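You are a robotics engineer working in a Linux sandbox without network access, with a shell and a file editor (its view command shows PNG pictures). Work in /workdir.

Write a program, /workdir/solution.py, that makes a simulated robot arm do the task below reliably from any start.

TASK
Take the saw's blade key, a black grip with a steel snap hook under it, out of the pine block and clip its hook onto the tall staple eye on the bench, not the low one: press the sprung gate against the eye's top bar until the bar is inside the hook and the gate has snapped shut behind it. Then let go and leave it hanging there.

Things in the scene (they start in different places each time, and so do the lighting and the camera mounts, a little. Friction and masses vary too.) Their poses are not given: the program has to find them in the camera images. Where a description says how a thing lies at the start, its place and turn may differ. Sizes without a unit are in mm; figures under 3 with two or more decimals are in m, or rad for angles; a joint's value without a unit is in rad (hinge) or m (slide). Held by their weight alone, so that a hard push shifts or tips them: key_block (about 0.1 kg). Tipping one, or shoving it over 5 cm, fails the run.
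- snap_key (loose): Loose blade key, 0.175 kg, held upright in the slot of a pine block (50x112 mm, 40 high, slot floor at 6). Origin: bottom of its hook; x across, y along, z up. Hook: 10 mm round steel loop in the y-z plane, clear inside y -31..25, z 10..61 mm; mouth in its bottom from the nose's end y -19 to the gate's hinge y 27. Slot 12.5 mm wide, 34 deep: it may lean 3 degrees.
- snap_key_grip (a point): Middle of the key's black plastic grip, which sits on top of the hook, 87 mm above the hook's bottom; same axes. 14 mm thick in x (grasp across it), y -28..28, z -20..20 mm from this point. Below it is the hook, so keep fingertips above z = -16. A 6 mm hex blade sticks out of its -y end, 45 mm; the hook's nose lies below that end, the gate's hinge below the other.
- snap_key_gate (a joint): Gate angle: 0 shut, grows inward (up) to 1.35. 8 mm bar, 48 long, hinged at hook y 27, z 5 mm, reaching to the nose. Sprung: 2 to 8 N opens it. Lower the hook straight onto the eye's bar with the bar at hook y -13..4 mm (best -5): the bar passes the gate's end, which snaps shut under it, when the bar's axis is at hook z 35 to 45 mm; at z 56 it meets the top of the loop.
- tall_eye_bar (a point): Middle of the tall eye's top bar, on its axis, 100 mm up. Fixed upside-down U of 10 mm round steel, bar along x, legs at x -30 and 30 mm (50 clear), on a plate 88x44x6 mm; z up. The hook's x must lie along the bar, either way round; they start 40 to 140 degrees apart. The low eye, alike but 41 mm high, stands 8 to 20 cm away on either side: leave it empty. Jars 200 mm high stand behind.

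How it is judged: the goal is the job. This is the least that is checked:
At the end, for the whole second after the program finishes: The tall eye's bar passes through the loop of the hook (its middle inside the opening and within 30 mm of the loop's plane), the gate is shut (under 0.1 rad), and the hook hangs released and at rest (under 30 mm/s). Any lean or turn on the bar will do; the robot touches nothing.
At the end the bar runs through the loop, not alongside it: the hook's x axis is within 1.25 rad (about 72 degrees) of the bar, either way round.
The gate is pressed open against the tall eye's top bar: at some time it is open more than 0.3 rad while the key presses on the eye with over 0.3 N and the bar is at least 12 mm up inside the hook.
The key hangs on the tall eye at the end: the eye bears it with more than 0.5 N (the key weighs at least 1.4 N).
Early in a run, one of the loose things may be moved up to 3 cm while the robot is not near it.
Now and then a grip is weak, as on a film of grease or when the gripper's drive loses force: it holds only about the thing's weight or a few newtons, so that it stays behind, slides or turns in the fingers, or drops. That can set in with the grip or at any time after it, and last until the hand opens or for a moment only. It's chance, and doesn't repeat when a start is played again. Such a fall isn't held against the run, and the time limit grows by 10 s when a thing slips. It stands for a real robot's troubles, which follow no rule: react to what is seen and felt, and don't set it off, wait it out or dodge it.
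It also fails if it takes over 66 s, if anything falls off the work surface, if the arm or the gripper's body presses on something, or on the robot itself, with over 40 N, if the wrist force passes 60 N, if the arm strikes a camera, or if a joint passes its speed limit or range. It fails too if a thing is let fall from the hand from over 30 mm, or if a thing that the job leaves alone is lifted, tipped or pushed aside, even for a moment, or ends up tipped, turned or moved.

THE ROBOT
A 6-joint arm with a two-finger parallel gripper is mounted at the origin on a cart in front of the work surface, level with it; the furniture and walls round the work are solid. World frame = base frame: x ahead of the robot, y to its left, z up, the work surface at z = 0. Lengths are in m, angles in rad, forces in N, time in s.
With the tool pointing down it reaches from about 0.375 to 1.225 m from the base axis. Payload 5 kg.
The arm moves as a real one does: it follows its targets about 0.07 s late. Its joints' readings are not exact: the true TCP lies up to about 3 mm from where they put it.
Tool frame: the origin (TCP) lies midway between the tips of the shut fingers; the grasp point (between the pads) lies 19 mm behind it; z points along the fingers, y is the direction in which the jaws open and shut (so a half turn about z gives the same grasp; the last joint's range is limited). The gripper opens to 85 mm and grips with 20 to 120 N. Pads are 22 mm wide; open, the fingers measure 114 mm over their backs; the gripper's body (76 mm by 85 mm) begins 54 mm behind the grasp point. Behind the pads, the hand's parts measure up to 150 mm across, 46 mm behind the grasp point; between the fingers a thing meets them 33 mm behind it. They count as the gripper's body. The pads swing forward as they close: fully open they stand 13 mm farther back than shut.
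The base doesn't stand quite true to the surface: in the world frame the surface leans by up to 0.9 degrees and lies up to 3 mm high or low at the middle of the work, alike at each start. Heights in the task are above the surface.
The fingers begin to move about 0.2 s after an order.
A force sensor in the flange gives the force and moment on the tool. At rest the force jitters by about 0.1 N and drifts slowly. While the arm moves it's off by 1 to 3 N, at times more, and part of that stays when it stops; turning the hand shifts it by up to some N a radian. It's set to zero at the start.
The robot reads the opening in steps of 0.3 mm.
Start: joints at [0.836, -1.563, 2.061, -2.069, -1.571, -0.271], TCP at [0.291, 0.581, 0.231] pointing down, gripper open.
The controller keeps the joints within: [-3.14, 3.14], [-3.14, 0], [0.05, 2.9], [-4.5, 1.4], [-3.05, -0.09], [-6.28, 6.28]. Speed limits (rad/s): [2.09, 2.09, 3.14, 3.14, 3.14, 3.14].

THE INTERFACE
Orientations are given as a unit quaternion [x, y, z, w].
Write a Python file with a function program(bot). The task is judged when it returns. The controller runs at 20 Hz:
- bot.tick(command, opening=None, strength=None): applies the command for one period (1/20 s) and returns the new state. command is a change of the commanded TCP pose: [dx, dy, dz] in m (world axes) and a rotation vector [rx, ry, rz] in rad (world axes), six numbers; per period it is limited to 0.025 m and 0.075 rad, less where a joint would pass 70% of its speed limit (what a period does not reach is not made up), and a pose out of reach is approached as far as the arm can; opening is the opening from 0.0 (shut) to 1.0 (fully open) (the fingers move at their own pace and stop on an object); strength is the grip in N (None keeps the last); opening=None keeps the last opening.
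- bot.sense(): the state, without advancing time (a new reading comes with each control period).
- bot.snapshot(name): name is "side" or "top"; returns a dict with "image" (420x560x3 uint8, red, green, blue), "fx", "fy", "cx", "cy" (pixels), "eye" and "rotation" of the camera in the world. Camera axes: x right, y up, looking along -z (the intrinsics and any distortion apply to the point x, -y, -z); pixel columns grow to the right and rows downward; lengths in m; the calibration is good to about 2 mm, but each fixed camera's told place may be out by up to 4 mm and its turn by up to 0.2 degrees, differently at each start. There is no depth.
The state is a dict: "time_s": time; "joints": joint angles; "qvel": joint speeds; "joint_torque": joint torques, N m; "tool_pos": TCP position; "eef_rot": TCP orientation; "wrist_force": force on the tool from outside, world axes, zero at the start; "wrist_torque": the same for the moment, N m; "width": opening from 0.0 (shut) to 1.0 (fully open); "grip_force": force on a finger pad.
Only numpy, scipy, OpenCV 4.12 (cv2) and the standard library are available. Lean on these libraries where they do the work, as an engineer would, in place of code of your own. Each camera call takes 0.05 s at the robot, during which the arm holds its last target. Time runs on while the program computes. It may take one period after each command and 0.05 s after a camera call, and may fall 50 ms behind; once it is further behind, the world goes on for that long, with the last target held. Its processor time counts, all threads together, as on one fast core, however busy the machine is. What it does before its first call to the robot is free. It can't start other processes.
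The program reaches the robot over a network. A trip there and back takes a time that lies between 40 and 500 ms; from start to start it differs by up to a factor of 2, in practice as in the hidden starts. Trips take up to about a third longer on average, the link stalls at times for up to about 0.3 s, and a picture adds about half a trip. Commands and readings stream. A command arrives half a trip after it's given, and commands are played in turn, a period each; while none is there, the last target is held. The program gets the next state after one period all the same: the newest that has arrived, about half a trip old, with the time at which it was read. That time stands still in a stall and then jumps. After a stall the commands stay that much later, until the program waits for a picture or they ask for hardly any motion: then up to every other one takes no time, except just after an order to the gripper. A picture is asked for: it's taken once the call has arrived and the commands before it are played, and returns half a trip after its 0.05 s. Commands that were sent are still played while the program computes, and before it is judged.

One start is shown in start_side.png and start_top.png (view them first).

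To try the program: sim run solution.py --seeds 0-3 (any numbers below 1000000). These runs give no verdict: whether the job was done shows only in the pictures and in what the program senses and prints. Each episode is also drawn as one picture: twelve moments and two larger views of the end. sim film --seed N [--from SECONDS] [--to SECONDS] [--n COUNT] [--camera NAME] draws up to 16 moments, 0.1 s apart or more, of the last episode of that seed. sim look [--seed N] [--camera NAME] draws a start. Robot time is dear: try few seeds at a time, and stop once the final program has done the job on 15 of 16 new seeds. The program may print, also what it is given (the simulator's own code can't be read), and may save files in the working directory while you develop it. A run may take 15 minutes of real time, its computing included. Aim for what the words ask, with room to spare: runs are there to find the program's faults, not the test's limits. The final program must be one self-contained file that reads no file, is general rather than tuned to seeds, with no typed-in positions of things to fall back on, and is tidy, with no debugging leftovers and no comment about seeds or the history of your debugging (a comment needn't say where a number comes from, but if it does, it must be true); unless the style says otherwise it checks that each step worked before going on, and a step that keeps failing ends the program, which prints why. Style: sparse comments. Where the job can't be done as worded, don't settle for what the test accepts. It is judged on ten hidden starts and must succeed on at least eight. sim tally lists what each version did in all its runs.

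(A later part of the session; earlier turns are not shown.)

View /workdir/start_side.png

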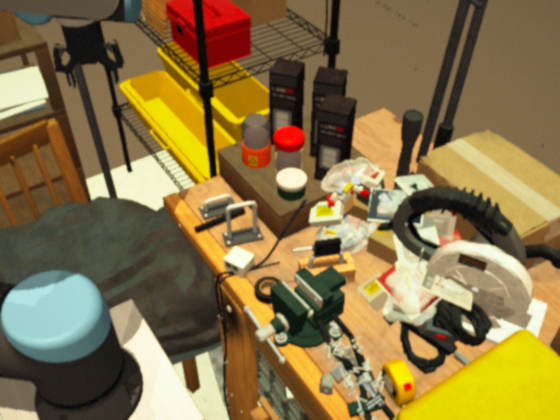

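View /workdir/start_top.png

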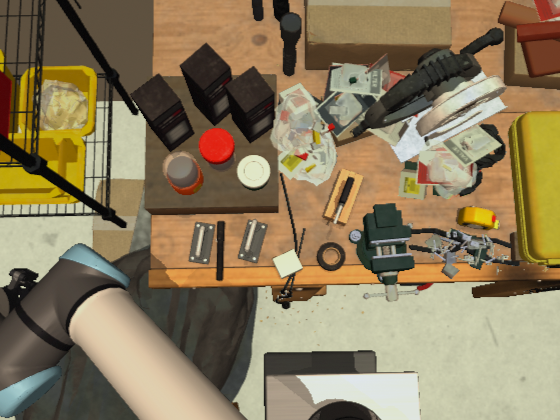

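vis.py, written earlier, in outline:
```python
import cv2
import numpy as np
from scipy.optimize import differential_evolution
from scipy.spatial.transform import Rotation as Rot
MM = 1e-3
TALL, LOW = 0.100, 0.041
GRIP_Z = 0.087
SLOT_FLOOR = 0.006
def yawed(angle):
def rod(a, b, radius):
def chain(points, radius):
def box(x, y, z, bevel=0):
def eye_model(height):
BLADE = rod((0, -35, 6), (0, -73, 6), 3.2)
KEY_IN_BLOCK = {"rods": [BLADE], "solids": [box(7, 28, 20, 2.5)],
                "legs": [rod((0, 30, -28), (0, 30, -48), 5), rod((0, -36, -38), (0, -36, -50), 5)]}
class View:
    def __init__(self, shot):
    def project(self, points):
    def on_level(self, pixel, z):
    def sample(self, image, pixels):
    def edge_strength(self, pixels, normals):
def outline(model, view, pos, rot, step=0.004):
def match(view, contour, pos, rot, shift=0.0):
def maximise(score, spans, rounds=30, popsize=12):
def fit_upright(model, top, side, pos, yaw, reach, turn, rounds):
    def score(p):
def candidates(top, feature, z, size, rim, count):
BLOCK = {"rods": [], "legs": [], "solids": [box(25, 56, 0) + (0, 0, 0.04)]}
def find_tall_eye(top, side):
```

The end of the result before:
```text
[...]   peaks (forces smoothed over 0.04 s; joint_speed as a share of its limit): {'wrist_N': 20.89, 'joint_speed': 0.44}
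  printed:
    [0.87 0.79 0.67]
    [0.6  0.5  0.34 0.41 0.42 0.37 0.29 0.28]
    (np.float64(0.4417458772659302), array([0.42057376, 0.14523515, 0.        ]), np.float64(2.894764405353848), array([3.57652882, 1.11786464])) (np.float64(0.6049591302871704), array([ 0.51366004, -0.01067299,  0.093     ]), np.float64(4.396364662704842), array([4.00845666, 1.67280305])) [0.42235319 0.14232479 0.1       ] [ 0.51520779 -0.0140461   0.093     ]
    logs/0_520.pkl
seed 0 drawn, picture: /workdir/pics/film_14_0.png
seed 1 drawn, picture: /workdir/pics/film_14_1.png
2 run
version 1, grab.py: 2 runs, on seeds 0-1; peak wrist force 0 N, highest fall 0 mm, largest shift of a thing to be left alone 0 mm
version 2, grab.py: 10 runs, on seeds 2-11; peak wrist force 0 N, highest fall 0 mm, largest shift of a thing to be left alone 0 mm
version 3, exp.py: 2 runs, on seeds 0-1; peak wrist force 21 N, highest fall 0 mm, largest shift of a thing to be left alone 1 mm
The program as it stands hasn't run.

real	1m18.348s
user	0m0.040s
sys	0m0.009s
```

View /workdir/pics/film_14_0.png

```bash
cd /workdir; cat > show.py <<'E'
from vis import *
import pickle,sys
L=pickle.load(open(sys.argv[1],'rb'))
ims=[]
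for d in L['shots']:
    if d['tag'] in('start',): continue
    row=[]
    for n in ('side','top'):
        v=View(d[n]); c=v.project(d['pos']-(0,0,.02) if d['tag']!='end' else L['bar'])
        im=cv2.resize(cv2.getRectSubPix(d[n]['image'],(110,110),tuple(c)),None,fx=3,fy=3,interpolation=cv2.INTER_CUBIC)
        cv2.putText(im,d['tag'],(3,15),0,.6,(0,255,255)); row.append(im)
    ims.append(np.hstack(row))
ims=ims[:12]
cv2.imwrite(sys.argv[2],np.vstack([np.hstack(ims[i:i+3]) for i in range(0,12,3)])[...,::-1])
np.set_printoptions(precision=2,suppress=True,linewidth=150)
for i,(t,p,s) in enumerate(L['log']):
    if (t in('press','tug') and i%2==0) or (t and i%6==0): print(t,round(s['time_s'],2),(s['tool_pos']-p)*1e3,round(s['tool_pos'][2]*1e3,1),s['wrist_force'],s['wrist_torque']*10,round(s['width']*85,1),round(s['grip_force']))
E
python3 show.py logs/1_997.pkl a.png; python3 show.py logs/0_520.pkl b.png | grep -E 'press|tug|close'
```

View /workdir/a.png

View /workdir/b.png

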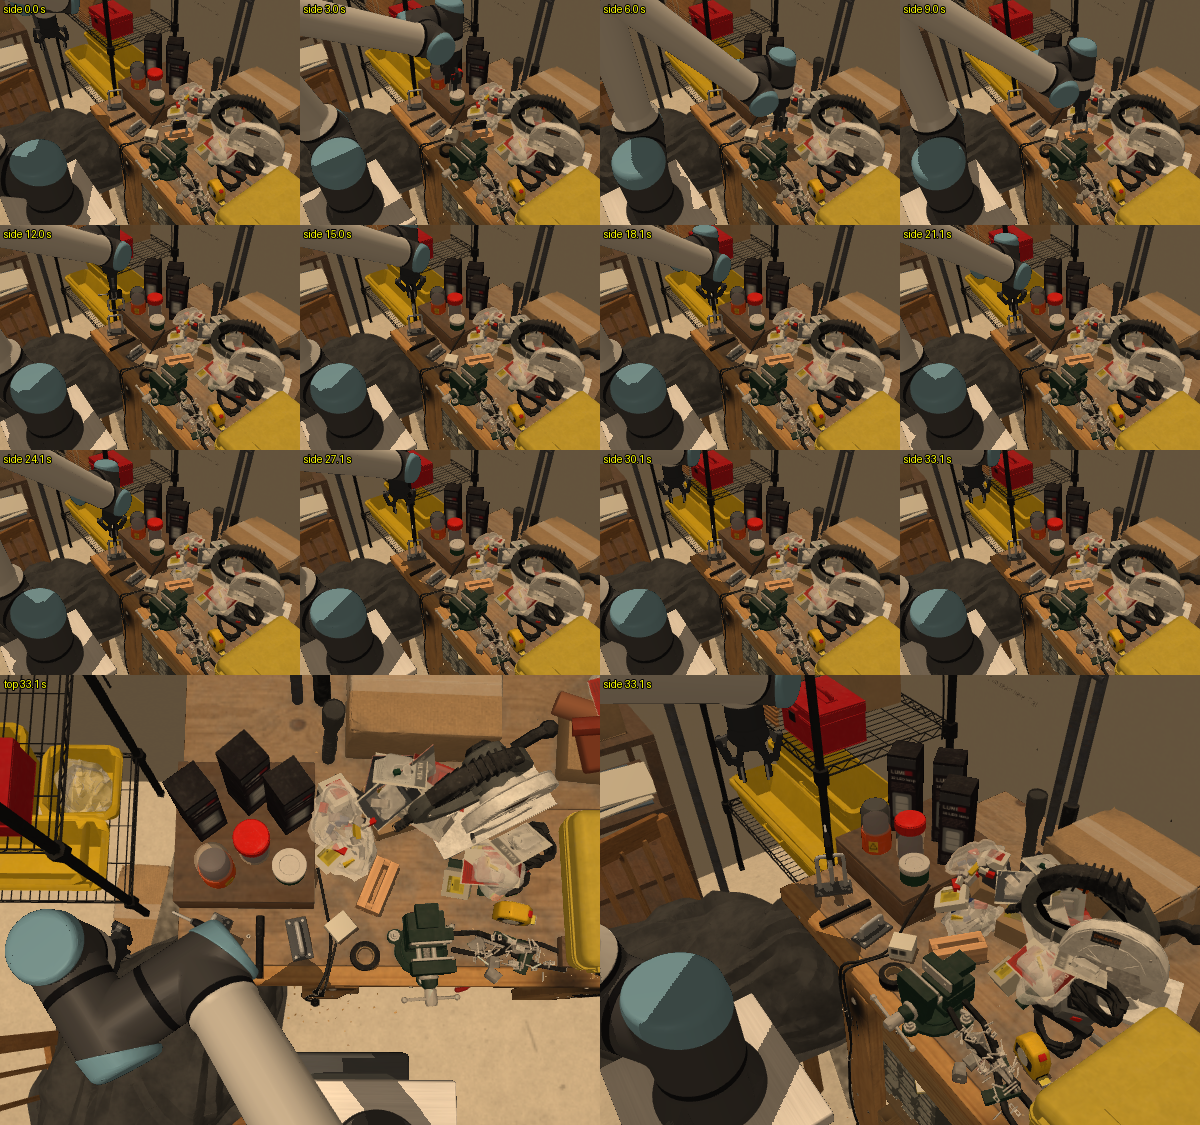

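```text
down 5.06 [ 0.16 -0.05 22.4 ] 150.2 [  8.53 -11.93   0.67] [-3.99 -2.88 -1.53] 46.7 0
down 5.37 [ 0.11  0.   27.96] 116.6 [  8.09 -11.45   0.56] [-3.96 -2.78 -1.36] 46.7 0
down 5.67 [-0.21  0.07  1.84] 83.8 [  8.92 -11.56  -0.3 ] [-4.06 -2.89 -1.46] 46.7 0
down 6.51 [0.01 0.02 0.02] 82.0 [  8.47 -11.6    0.02] [-4.03 -2.88 -1.37] 46.7 0
close 6.8 [0.01 0.01 0.02] 82.0 [  8.58 -11.43   0.21] [-4.02 -2.98 -1.2 ] 46.7 0
close 7.09 [ 0.02 -0.01  0.04] 82.0 [  7.23 -10.41   5.8 ] [-2.19  0.36 -2.26] 12.9 68
close 7.41 [0.18 0.02 0.16] 82.2 [  8.53 -10.24   2.44] [ 0.28 -3.69 -1.1 ] 12.6 97
close 7.7 [0.16 0.05 0.15] 82.1 [  8.66 -10.22   2.46] [ 0.37 -3.76 -1.17] 12.6 97
lift 8.56 [  0.01   0.06 -12.04] 82.5 [  8.35 -11.31  -2.08] [-3.72 -2.42 -2.46] 12.6 97
lift 8.85 [ -0.21   0.08 -22.63] 101.1 [  7.71 -11.08  -2.94] [-3.67 -2.7  -2.  ] 12.6 98
lift 9.14 [ -0.01   0.04 -17.53] 127.6 [  8.68 -11.39  -1.37] [-3.94 -2.74 -1.3 ] 12.6 98
lift 9.44 [ -0.69   0.22 -58.85] 163.2 [  7.95 -10.76  -2.38] [-4.02 -2.62 -1.29] 12.6 98
lift 9.75 [ 0.31 -0.05  0.4 ] 222.4 [  8.36 -12.05  -1.9 ] [-4.2  -2.83 -1.41] 12.6 98
carry 10.57 [ 0.18 -0.99 -0.09] 221.9 [  8.35 -11.93  -1.85] [-4.05 -2.88 -1.32] 12.6 98
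carry 10.88 [ 11.21 -39.3    1.75] 221.4 [  8.81 -13.3   -1.45] [-6.16 -3.49 -1.32] 12.6 98
carry 11.19 [ 21.32 -74.08   3.43] 218.3 [  7.33 -11.81  -2.7 ] [-5.31 -3.1  -1.33] 12.6 98
carry 11.47 [ 23.43 -81.39   3.79] 213.5 [  8.67 -12.19  -4.7 ] [-3.85 -2.64 -1.32] 12.6 98
carry 11.79 [ 12.4  -43.54   1.97] 208.4 [  7.45 -11.92  -1.84] [-2.58 -2.34 -1.38] 12.6 98
carry 12.08 [ 0.59 -2.68  0.01] 206.0 [  8.19 -10.69  -2.08] [-1.67 -2.31 -1.41] 12.6 98
carry 12.38 [-0.14  0.01 -0.12] 205.9 [  8.25 -12.05  -2.  ] [-4.18 -2.85 -1.36] 12.6 98
carry 13.22 [-0.07  0.    0.19] 205.9 [  8.25 -12.47  -2.06] [-4.16 -2.89 -1.31] 12.6 98
carry 13.53 [0.02 0.04 1.01] 205.1 [  7.77 -12.41  -2.43] [-4.46 -2.82 -1.39] 12.6 98
carry 13.81 [0.16 0.05 1.86] 203.5 [  6.16 -16.28  -1.33] [-5.29 -2.48 -1.64] 12.6 98
carry 14.13 [0.12 0.06 1.71] 200.7 [  3.59 -18.74  -1.93] [-6.46 -1.33 -1.71] 12.6 98
carry 14.41 [0.09 0.05 1.46] 198.4 [  1.31 -21.    -1.75] [-7.1  -0.33 -1.99] 12.6 98
carry 14.72 [-0.05  0.    0.45] 196.5 [ -2.93 -21.07  -1.69] [-7.09  0.84 -1.65] 12.6 98
carry 15.03 [-0.13 -0.04 -0.17] 195.8 [ -3.65 -20.7   -1.7 ] [-6.97  1.11 -1.73] 12.6 98
carry 15.32 [-0.1  -0.   -0.12] 195.9 [ -3.75 -20.61  -1.68] [-6.96  1.25 -1.7 ] 12.6 98
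press 16.17 [-0.13 -0.03  1.84] 195.8 [ -3.69 -20.64  -1.6 ] [-7.    1.2  -1.73] 12.6 98
press 16.27 [-0.09 -0.    3.7 ] 195.7 [ -3.67 -20.92  -1.12] [-6.98  1.2  -1.8 ] 12.6 98
press 16.37 [-0.09 -0.01  4.02] 194.0 [ -4.12 -21.16  -1.5 ] [-7.04  1.29 -1.78] 12.6 98
press 16.4 [-0.11 -0.01  5.33] 193.3 [ -4.47 -21.    -1.64] [-6.96  1.34 -1.81] 12.6 98
press 16.57 [-0.14 -0.03  4.14] 190.1 [ -3.51 -20.32  -2.24] [-7.    1.39 -1.71] 12.6 98
press 16.65 [-0.12 -0.    5.07] 189.1 [ -3.69 -20.33  -1.57] [-6.81  1.14 -1.6 ] 12.6 98
press 16.76 [-0.12 -0.01  4.98] 187.0 [ -3.95 -20.12  -1.91] [-6.84  1.27 -1.71] 12.6 98
press 16.87 [-0.13 -0.02  4.79] 184.8 [ -3.38 -20.67  -1.68] [-7.02  1.08 -1.82] 12.6 98
press 16.97 [-0.12 -0.01  4.81] 182.8 [ -3.94 -21.22  -1.85] [-7.07  1.32 -1.72] 12.6 98
press 17.04 [-0.07  0.01  5.36] 181.4 [ -4.62 -21.46   1.53] [-8.59  4.12 -1.66] 12.6 99
press 17.13 [-0.06 -0.02  5.58] 179.6 [ -4.84 -21.4    1.69] [-10.37   5.13  -1.79] 12.6 99
press 17.27 [-0.07 -0.03  4.74] 176.7 [ -4.73 -21.81   1.05] [-10.64   5.79  -1.77] 12.6 99
press 17.36 [-0.06 -0.    5.09] 175.1 [ -5.2  -21.74   1.13] [-9.45  5.79 -1.68] 12.6 99
press 17.47 [-0.04  0.03  4.95] 172.9 [ -4.84 -21.25   1.33] [-6.73  5.15 -1.76] 12.6 99
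press 17.56 [0.06 0.11 5.23] 171.2 [ -4.9  -19.84   0.99] [-3.67  3.82 -1.76] 12.6 99
press 17.65 [0.14 0.12 5.47] 169.5 [ -3.83 -20.04   1.41] [-4.82  0.76 -1.76] 12.6 99
press 17.77 [0.2  0.08 4.97] 167.0 [ -3.96 -19.74   2.29] [-5.4   0.97 -1.66] 12.6 99
press 17.83 [0.19 0.11 5.82] 165.8 [ -3.88 -19.72   2.71] [-5.82  1.01 -1.73] 12.6 99
press 17.97 [0.2  0.1  5.19] 163.2 [ -3.71 -20.35   3.29] [-7.29  1.45 -1.7 ] 12.6 99
press 18.06 [0.2  0.08 5.34] 161.3 [ -3.63 -20.7    3.12] [-7.91  1.69 -1.7 ] 12.6 99
press 18.16 [0.18 0.08 5.31] 159.3 [ -3.86 -20.98   2.79] [-8.54  2.06 -1.72] 12.6 99
press 18.27 [0.19 0.05 5.17] 157.2 [ -4.18 -21.39   2.7 ] [-9.32  2.34 -1.7 ] 12.6 99
press 18.36 [0.16 0.05 5.31] 155.3 [ -4.13 -21.83   3.41] [-10.01   2.64  -1.77] 12.6 99
press 18.38 [0.18 0.04 6.98] 155.0 [ -4.05 -21.54   3.48] [-10.14   2.71  -1.76] 12.6 99
press 18.57 [ 0.09 -0.    5.36] 151.4 [ -4.16 -21.7    3.03] [-11.2    2.51  -1.69] 12.6 99
press 18.66 [0.14 0.02 6.23] 150.2 [ -4.07 -21.57   2.84] [-10.84   3.02  -1.69] 12.6 99
press 18.77 [0.14 0.01 6.11] 148.1 [ -4.56 -21.89   2.89] [-11.25   3.25  -1.68] 12.6 99
press 18.88 [0.1  0.01 5.9 ] 145.9 [ -4.29 -21.96   2.66] [-11.96   3.45  -1.72] 12.6 99
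press 18.95 [ 0.1  -0.03  6.4 ] 144.4 [ -4.04 -22.3    2.28] [-12.7    3.78  -1.72] 12.6 99
press 19.07 [ 0.04 -0.05  6.  ] 142.0 [ -4.75 -23.05   2.04] [-13.91   4.17  -1.84] 12.6 99
press 19.15 [-0.02 -0.1   6.26] 140.3 [ -4.67 -23.34   1.63] [-15.37   4.88  -1.72] 12.6 99
press 19.23 [-0.07 -0.13  6.56] 138.6 [ -5.41 -22.97   1.2 ] [-16.5    5.57  -1.73] 12.6 99
press 19.37 [-0.21 -0.21  5.74] 135.7 [ -5.85 -24.55  -1.07] [-18.92   6.7   -1.71] 12.6 99
press 19.47 [-0.37 -0.28  5.61] 133.6 [ -6.27 -25.76  -2.57] [-23.66   8.49  -1.57] 12.6 98
press 19.57 [-0.17 -0.06  5.77] 131.8 [ -3.19 -20.52  -1.43] [-6.82  0.99 -1.54] 12.6 101
press 19.67 [-0.12 -0.02  3.81] 129.8 [ -3.81 -19.98  -1.68] [-6.74  1.12 -1.77] 12.6 101
press 19.77 [-0.15 -0.01  1.64] 127.6 [ -3.74 -20.5   -1.48] [-7.    1.1  -1.76] 12.6 101
press 19.87 [-0.2  -0.05  0.04] 126.0 [ -4.04 -21.04  -2.24] [-7.09  1.27 -1.83] 12.6 101
press 19.97 [-0.18 -0.03 -0.17] 125.8 [ -3.59 -20.65  -1.47] [-6.97  1.12 -1.69] 12.6 101
press 20.06 [-0.12 -0.03 -0.11] 125.9 [ -3.59 -20.57  -1.51] [-6.95  1.2  -1.67] 12.6 101
press 20.17 [-0.12 -0.03 -0.12] 125.9 [ -3.81 -20.4   -1.46] [-6.87  1.22 -1.73] 12.6 101
tug 20.77 [-0.14 -0.03 -1.14] 125.9 [ -3.79 -20.48  -1.67] [-6.91  1.26 -1.88] 12.6 101
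tug 20.88 [-0.14 -0.04 -3.12] 125.9 [ -3.68 -20.56  -1.49] [-6.97  1.13 -1.77] 12.6 101
tug 20.97 [-0.22 -0.05 -4.53] 126.5 [ -3.52 -20.71  -2.14] [-6.9   1.21 -1.62] 12.6 101
tug 21.08 [-0.14 -0.03 -4.26] 128.7 [ -3.56 -20.97  -1.89] [-7.03  1.15 -1.7 ] 12.6 101
tug 21.16 [-0.12 -0.03 -4.73] 130.3 [ -3.56 -20.65  -1.94] [-7.03  1.22 -1.75] 12.6 101
tug 21.27 [-0.1  -0.01 -4.58] 132.4 [ -3.43 -20.35  -1.67] [-6.91  1.25 -1.63] 12.6 101
tug 21.37 [-0.14 -0.02 -4.71] 134.3 [ -3.99 -20.37  -1.68] [-7.01  1.23 -1.75] 12.6 101
tug 21.47 [-0.11 -0.03 -4.72] 136.3 [ -3.93 -20.53  -2.51] [-6.82  1.24 -1.69] 12.6 101
tug 21.57 [-0.13 -0.02 -4.56] 138.4 [ -3.65 -20.09  -2.66] [-6.89  1.26 -1.77] 12.6 101
tug 21.68 [-0.13 -0.03 -4.57] 140.4 [ -3.73 -20.39  -2.79] [-6.96  1.28 -1.73] 12.6 101
tug 21.77 [-0.1  -0.05 -4.53] 142.5 [ -3.42 -19.99  -2.41] [-6.89  1.17 -1.65] 12.6 101
tug 21.87 [-0.13 -0.02 -4.74] 144.3 [ -3.45 -20.49  -1.63] [-6.8   1.25 -1.67] 12.6 101
tug 21.98 [-0.14 -0.03 -4.58] 146.4 [ -4.09 -20.46  -1.96] [-6.98  1.32 -1.72] 12.6 101
tug 22.07 [-0.13 -0.04 -4.57] 148.4 [ -3.82 -20.7   -1.94] [-7.01  1.25 -1.67] 12.6 101
tug 22.15 [-0.1  -0.03 -5.05] 149.9 [ -3.83 -20.44  -2.61] [-6.96  1.19 -1.7 ] 12.6 101
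tug 22.15 [-0.1  -0.03 -7.05] 149.9 [ -3.83 -20.44  -2.61] [-6.96  1.19 -1.7 ] 12.6 101
tug 22.38 [-0.05  0.02 -5.1 ] 153.9 [ -3.61 -20.29  -2.05] [-6.95  1.11 -1.76] 12.6 101
tug 22.47 [-0.14 -0.03 -6.99] 154.0 [ -3.9  -20.29  -2.9 ] [-6.99  1.22 -1.59] 12.6 101
tug 22.57 [-0.16 -0.03 -7.27] 155.7 [ -3.89 -20.4   -2.07] [-7.    1.21 -1.74] 12.6 101
tug 22.68 [-0.12 -0.04 -7.23] 157.8 [ -3.81 -21.08  -2.58] [-7.03  1.29 -1.76] 12.6 101
tug 22.77 [-0.14 -0.03 -6.05] 159.6 [ -3.75 -20.65  -2.07] [-6.99  1.2  -1.63] 12.6 101
tug 22.88 [-0.12 -0.01 -1.09] 161.8 [ -3.57 -19.76  -2.28] [-6.7   1.16 -1.72] 12.6 101
tug 22.98 [-0.14 -0.02  6.09] 163.7 [ -4.03 -20.66  -2.27] [-7.02  1.21 -1.87] 12.6 101
tug 23.07 [-0.31 -0.11 14.51] 165.3 [ -1.8  -20.73 -10.81] [-5.13 -6.21 -1.79] 12.6 99
tug 23.18 [-0.13 -0.02 21.28] 164.3 [ -4.21 -20.54  -1.84] [-6.92  1.05 -1.74] 12.6 101
tug 23.27 [-0.01  0.02 25.4 ] 161.0 [ -4.23 -20.63  -1.39] [-6.93  1.26 -1.7 ] 12.6 101
tug 23.37 [-0.03  0.01 25.68] 155.2 [ -3.51 -20.11  -1.02] [-6.99  1.19 -1.76] 12.6 101
tug 23.48 [-0.08  0.01 21.82] 147.2 [ -3.7  -20.87  -1.67] [-6.86  1.16 -1.71] 12.6 101
tug 23.57 [-0.1  -0.02 15.57] 139.6 [ -3.04 -20.91  -2.02] [-7.11  1.19 -1.8 ] 12.6 101
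tug 23.64 [-0.15 -0.03 10.81] 134.8 [ -4.23 -20.58  -2.11] [-7.19  1.32 -1.86] 12.6 101
tug 23.78 [-0.21 -0.04  3.  ] 127.0 [ -3.15 -20.27  -1.63] [-7.    1.3  -1.74] 12.6 101
tug 23.88 [-0.26 -0.08  0.39] 124.4 [ -3.72 -20.68  -1.79] [-7.01  1.16 -1.86] 12.6 101
tug 23.98 [-0.21 -0.05 -0.2 ] 123.8 [ -3.77 -20.58  -2.11] [-7.04  1.16 -1.65] 12.6 101
release 24.06 [-0.15 -0.02 -0.16] 123.8 [ -3.7  -20.53  -2.2 ] [-6.91  1.25 -1.75] 12.6 101
release 24.48 [-0.02  0.01 -0.02] 124.0 [ -3.69 -20.57  -0.31] [-7.02  1.4  -1.7 ] 34.4 0
release 24.77 [0.01 0.01 0.02] 124.0 [ -3.76 -20.66  -0.15] [-7.15  1.32 -1.75] 42.5 0
release 25.08 [0.01 0.02 0.01] 124.0 [ -3.85 -20.46  -0.25] [-6.96  1.32 -1.73] 42.5 0
release 25.38 [-0.02  0.01 -0.01] 124.0 [ -3.74 -20.59  -0.31] [-7.09  1.23 -1.59] 42.5 0
release 26.34 [  0.    -0.   -24.97] 124.0 [ -3.76 -20.71  -0.17] [-7.02  1.35 -1.74] 42.5 0
release 26.65 [ -0.13  -0.02 -43.82] 180.2 [ -3.72 -19.5    0.22] [-6.96  1.2  -1.76] 42.5 0
release 26.92 [ 37.02 -49.06 -18.32] 225.9 [ -2.43 -22.23  -1.08] [-9.69 -0.5  -1.67] 42.5 0
release 27.25 [ 57.74 -77.54 -29.78] 239.6 [  0.88 -27.09  -3.45] [-15.15  -4.86  -1.55] 42.5 0
release 28.23 [0.02 0.03 0.02] 270.0 [ -3.85 -20.86  -0.29] [-7.13  1.38 -1.74] 42.5 0
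release 29.27 [0.   0.03 0.02] 270.0 [ -3.81 -20.92  -0.31] [-7.05  1.37 -1.76] 42.5 0
release 29.57 [-0.    0.03  0.02] 270.0 [ -3.92 -20.92  -0.35] [-7.13  1.38 -1.77] 42.5 0
release 30.43 [-0.    0.03  0.  ] 270.0 [ -3.82 -20.73  -0.36] [-7.1   1.33 -1.72] 42.5 0
release 31.27 [0.01 0.02 0.02] 270.0 [ -3.72 -20.91  -0.29] [-7.11  1.31 -1.7 ] 42.5 0
release 31.55 [0.02 0.03 0.01] 270.0 [ -3.73 -20.91  -0.16] [-7.07  1.34 -1.77] 42.5 0
close 7.26 [-0.01  0.    0.01] 82.0 [-8.92  1.03  0.3 ] [ 0.12  0.39 -0.72] 46.7 0
close 7.57 [-0.   -0.01  0.  ] 82.0 [-9.07  1.05  0.27] [-0.03  0.45 -0.82] 46.7 0
close 7.84 [ 0.15 -0.11  0.15] 82.1 [-9.98  0.28  3.28] [-3.    2.96 -1.08] 12.6 97
close 8.17 [ 0.15 -0.17  0.15] 82.1 [-9.65 -0.42  2.69] [-5.2   2.75 -0.67] 12.6 97
close 9.01 [ 0.16 -0.18  0.17] 82.2 [-9.73 -0.52  2.76] [-5.19  2.69 -0.73] 12.6 97
press 16.11 [-0.11  0.01  1.88] 195.9 [-9.72 10.43 -1.12] [ 0.62  0.37 -2.33] 12.6 98
press 16.21 [-0.09  0.    3.86] 195.9 [-9.82 10.57 -0.93] [ 0.4   0.5  -2.39] 12.6 98
press 16.31 [-0.05  0.    4.55] 194.6 [-9.47 11.04 -1.19] [ 0.56  0.38 -2.36] 12.6 98
press 16.38 [-0.08  0.01  5.04] 193.0 [-9.41 10.29 -1.14] [ 0.48  0.42 -2.22] 12.6 98
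press 16.5 [-0.09 -0.01  4.66] 190.7 [-9.6  10.32 -1.36] [ 0.63  0.38 -2.25] 12.6 98
press 16.6 [-0.1  -0.01  4.66] 188.7 [-9.57 10.6  -1.16] [ 0.54  0.49 -2.26] 12.6 98
press 16.7 [-0.11 -0.01  4.64] 186.6 [-9.81 10.48 -0.94] [ 0.42  0.58 -2.24] 12.6 98
press 16.8 [-0.1   0.    4.66] 184.7 [-9.63 10.29 -1.06] [ 0.5   0.43 -2.38] 12.6 98
press 16.9 [-0.1   0.01  4.65] 182.6 [-9.21 10.38 -1.31] [ 0.65  0.5  -2.23] 12.6 98
press 17.01 [-0.09  0.01  4.5 ] 180.5 [-10.18  10.07   1.36] [-0.19  2.94 -2.2 ] 12.6 98
press 17.11 [-0.04 -0.04  4.6 ] 178.6 [-10.56   9.78   1.23] [-2.11  4.03 -2.24] 12.6 98
press 17.19 [-0.03 -0.05  5.1 ] 177.1 [-10.76  10.36   1.13] [-2.78  5.23 -2.28] 12.6 98
press 17.31 [-0.03 -0.04  4.78] 174.8 [-10.54   9.73   1.3 ] [-1.84  5.28 -2.17] 12.6 98
press 17.41 [-0.04 -0.01  4.76] 172.8 [-10.9   10.27   1.59] [ 0.63  5.33 -2.2 ] 12.6 99
press 17.49 [-0.02  0.03  5.12] 171.1 [-10.08  11.2    2.23] [ 3.36  4.08 -2.23] 12.6 99
press 17.61 [0.11 0.02 4.9 ] 168.9 [-9.82 11.41  2.77] [ 2.99  0.47 -2.28] 12.6 99
press 17.71 [0.14 0.01 5.2 ] 167.2 [-9.47 11.46  2.45] [ 2.37  0.92 -2.24] 12.6 99
press 17.81 [0.19 0.   5.46] 165.5 [-9.43 11.28  3.31] [ 1.99  0.31 -2.29] 12.6 99
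press 17.91 [ 0.23 -0.02  5.51] 163.5 [-9.27 10.95  3.18] [ 1.07  0.62 -2.29] 12.6 99
press 18.01 [ 0.22 -0.01  5.5 ] 161.5 [-9.78 10.69  3.19] [ 0.68  0.62 -2.31] 12.6 99
press 18.1 [ 0.23 -0.03  5.67] 159.7 [-9.14 10.47  3.42] [ 0.48  0.67 -2.15] 12.6 99
press 18.21 [ 0.23 -0.03  5.51] 157.5 [-9.47  9.86  3.5 ] [-1.1   1.01 -2.18] 12.6 99
press 18.3 [ 0.23 -0.06  5.67] 155.7 [-9.23  9.88  3.49] [-1.5   1.26 -2.22] 12.6 99
press 18.4 [ 0.21 -0.07  5.65] 153.6 [-9.32  9.46  3.57] [-2.29  1.34 -2.23] 12.6 99
press 18.49 [ 0.23 -0.06  5.84] 151.8 [-10.26   9.69   3.76] [-2.71  1.41 -2.28] 12.6 99
press 18.62 [ 0.22 -0.08  5.33] 149.3 [-9.53  9.57  3.27] [-3.19  1.66 -2.26] 12.6 99
press 18.7 [ 0.2  -0.1   5.63] 147.6 [-9.47  9.14  3.54] [-3.59  1.71 -2.26] 12.6 99
press 18.81 [ 0.21 -0.1   5.49] 145.5 [-9.52  8.98  3.04] [-4.1   1.9  -2.15] 12.6 99
press 18.91 [ 0.17 -0.1   5.45] 143.4 [-9.6   8.34  3.03] [-4.44  1.9  -2.17] 12.6 99
press 19.01 [ 0.18 -0.11  5.45] 141.5 [-9.98  7.89  2.62] [-6.48  2.36 -2.13] 12.6 99
press 19.1 [ 0.12 -0.13  5.56] 139.6 [-9.97  7.72  1.72] [-8.23  2.71 -2.15] 12.6 99
press 19.21 [ 0.02 -0.16  5.3 ] 137.3 [-10.34   6.95   1.25] [-10.18   3.1   -2.13] 12.6 99
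press 19.31 [-0.03 -0.17  5.26] 135.3 [-9.75  6.32  0.17] [-11.9    3.41  -2.22] 12.6 98
press 19.42 [-0.12 -0.23  5.  ] 133.0 [-10.81   5.24   0.79] [-14.39   4.92  -2.16] 12.6 98
press 19.51 [-0.12 -0.01  5.16] 131.2 [-9.2  10.31 -1.06] [ 0.54  0.43 -2.11] 12.6 101
press 19.6 [-0.11  0.01  3.35] 129.4 [-9.55 10.15 -0.85] [ 0.57  0.49 -2.12] 12.6 101
press 19.71 [-0.11  0.02  1.17] 127.2 [-9.96  9.94 -0.97] [ 0.54  0.6  -2.29] 12.6 101
press 19.82 [-0.16  0.02 -0.1 ] 125.9 [-9.62 10.11 -1.48] [ 0.54  0.47 -2.33] 12.6 101
press 19.91 [-0.14  0.   -0.14] 125.9 [-9.61  9.97 -1.4 ] [ 0.52  0.52 -2.22] 12.6 101
press 20.01 [-0.12  0.   -0.11] 125.9 [-9.61 10.22 -1.4 ] [ 0.42  0.46 -2.29] 12.6 101
press 20.12 [-0.11  0.   -0.09] 125.9 [-9.7 10.2 -1.3] [ 0.62  0.45 -2.14] 12.6 101
tug 20.8 [-0.11  0.   -1.09] 125.9 [-9.58 10.   -1.46] [ 0.47  0.47 -2.27] 12.6 101
tug 20.91 [-0.12  0.02 -3.11] 125.9 [-9.68  9.97 -1.4 ] [ 0.57  0.48 -2.25] 12.6 101
tug 21.0 [-0.22  0.02 -4.66] 126.3 [-9.52 10.29 -1.68] [ 0.43  0.49 -2.23] 12.6 101
tug 21.09 [-0.15  0.01 -4.91] 128.1 [-9.36  9.79 -1.56] [ 0.58  0.45 -2.23] 12.6 101
tug 21.2 [-0.13  0.02 -4.73] 130.3 [-9.07 10.45 -2.23] [ 0.62  0.45 -2.21] 12.6 101
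tug 21.3 [-0.1  -0.01 -4.83] 132.2 [-9.24 10.64 -1.74] [ 0.62  0.48 -2.27] 12.6 101
tug 21.41 [-0.13  0.01 -4.72] 134.3 [-9.34 10.2  -1.56] [ 0.64  0.44 -2.17] 12.6 101
tug 21.5 [-0.13  0.02 -4.89] 136.1 [-9.87 10.55 -1.67] [ 0.56  0.37 -2.23] 12.6 101
tug 21.61 [-0.1  0.  -4.7] 138.3 [-9.56 10.2  -1.38] [ 0.6   0.45 -2.29] 12.6 101
tug 21.7 [-0.12  0.01 -4.89] 140.1 [-9.58 10.26 -1.38] [ 0.53  0.42 -2.32] 12.6 101
tug 21.77 [-0.11  0.01 -5.38] 141.6 [-8.87 10.4  -1.73] [ 0.47  0.5  -2.3 ] 12.6 101
tug 21.89 [-0.12  0.02 -5.06] 143.9 [-9.85 10.17 -1.6 ] [ 0.55  0.47 -2.39] 12.6 101
tug 21.99 [-0.11  0.   -5.03] 146.0 [-9.78 10.16 -1.97] [ 0.61  0.24 -2.13] 12.6 101
tug 22.1 [-0.12  0.01 -4.88] 148.1 [-9.24 10.74 -1.64] [ 0.62  0.27 -2.2 ] 12.6 101
tug 22.19 [-0.1   0.01 -5.05] 150.0 [-9.4  10.65 -1.9 ] [ 0.73  0.46 -2.24] 12.6 101
tug 22.29 [-0.11  0.01 -5.05] 151.9 [-9.18 10.35 -1.44] [ 0.67  0.53 -2.25] 12.6 101
tug 22.41 [-0.08 -0.02 -4.68] 154.3 [-9.46 10.41 -1.8 ] [ 0.55  0.32 -2.23] 12.6 101
tug 22.5 [-0.12  0.   -4.89] 156.1 [-9.79 10.3  -1.33] [ 0.51  0.42 -2.18] 12.6 101
tug 22.6 [-0.11  0.   -4.88] 158.1 [-9.56 11.05 -1.24] [ 0.58  0.45 -2.29] 12.6 101
tug 22.69 [-0.14  0.02 -5.07] 159.9 [-9.15 10.24 -1.32] [ 0.59  0.41 -2.27] 12.6 101
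tug 22.8 [-0.11  0.02 -3.53] 162.1 [-9.45 10.75 -1.57] [ 0.55  0.46 -2.2 ] 12.6 101
tug 22.89 [-0.19  0.01  1.02] 163.9 [-7.48 10.77 -8.91] [ 0.06 -4.2  -2.3 ] 12.6 100
tug 23.01 [-0.73  0.05  7.08] 164.7 [ -2.89  10.6  -20.38] [  0.16 -22.83  -2.28] 12.6 98
tug 23.1 [-0.3   0.02 12.83] 163.6 [-9.56 10.96 -1.15] [ 0.42  0.22 -2.25] 12.6 101
tug 23.18 [-0.01 -0.   17.93] 161.0 [-8.74 10.51 -0.84] [ 0.64  0.32 -2.27] 12.6 101
tug 23.31 [-0.02 -0.01 17.22] 152.9 [-9.35 10.24 -0.48] [ 0.44  0.5  -2.23] 12.6 101
tug 23.4 [-0.06 -0.01 16.49] 146.0 [-9.56 10.05 -1.1 ] [ 0.61  0.36 -2.28] 12.6 101
tug 23.5 [-0.12  0.02 12.93] 138.3 [-9.45 10.18 -1.72] [ 0.57  0.48 -2.27] 12.6 101
tug 23.6 [-0.18  0.02  7.61] 131.6 [-9.4  10.29 -1.15] [ 0.45  0.47 -2.22] 12.6 101
tug 23.7 [-0.22 -0.01  2.67] 126.7 [-9.02 10.68 -1.83] [ 0.52  0.52 -2.05] 12.6 101
tug 23.78 [-0.25  0.    0.45] 124.5 [-9.2  10.33 -1.43] [ 0.62  0.43 -2.13] 12.6 101
tug 23.9 [-0.18  0.01 -0.18] 123.8 [-9.11 10.12 -1.11] [ 0.57  0.51 -2.25] 12.6 101
tug 23.99 [-0.13 -0.   -0.11] 123.9 [-9.16 10.42 -1.24] [ 0.62  0.54 -2.15] 12.6 101
```

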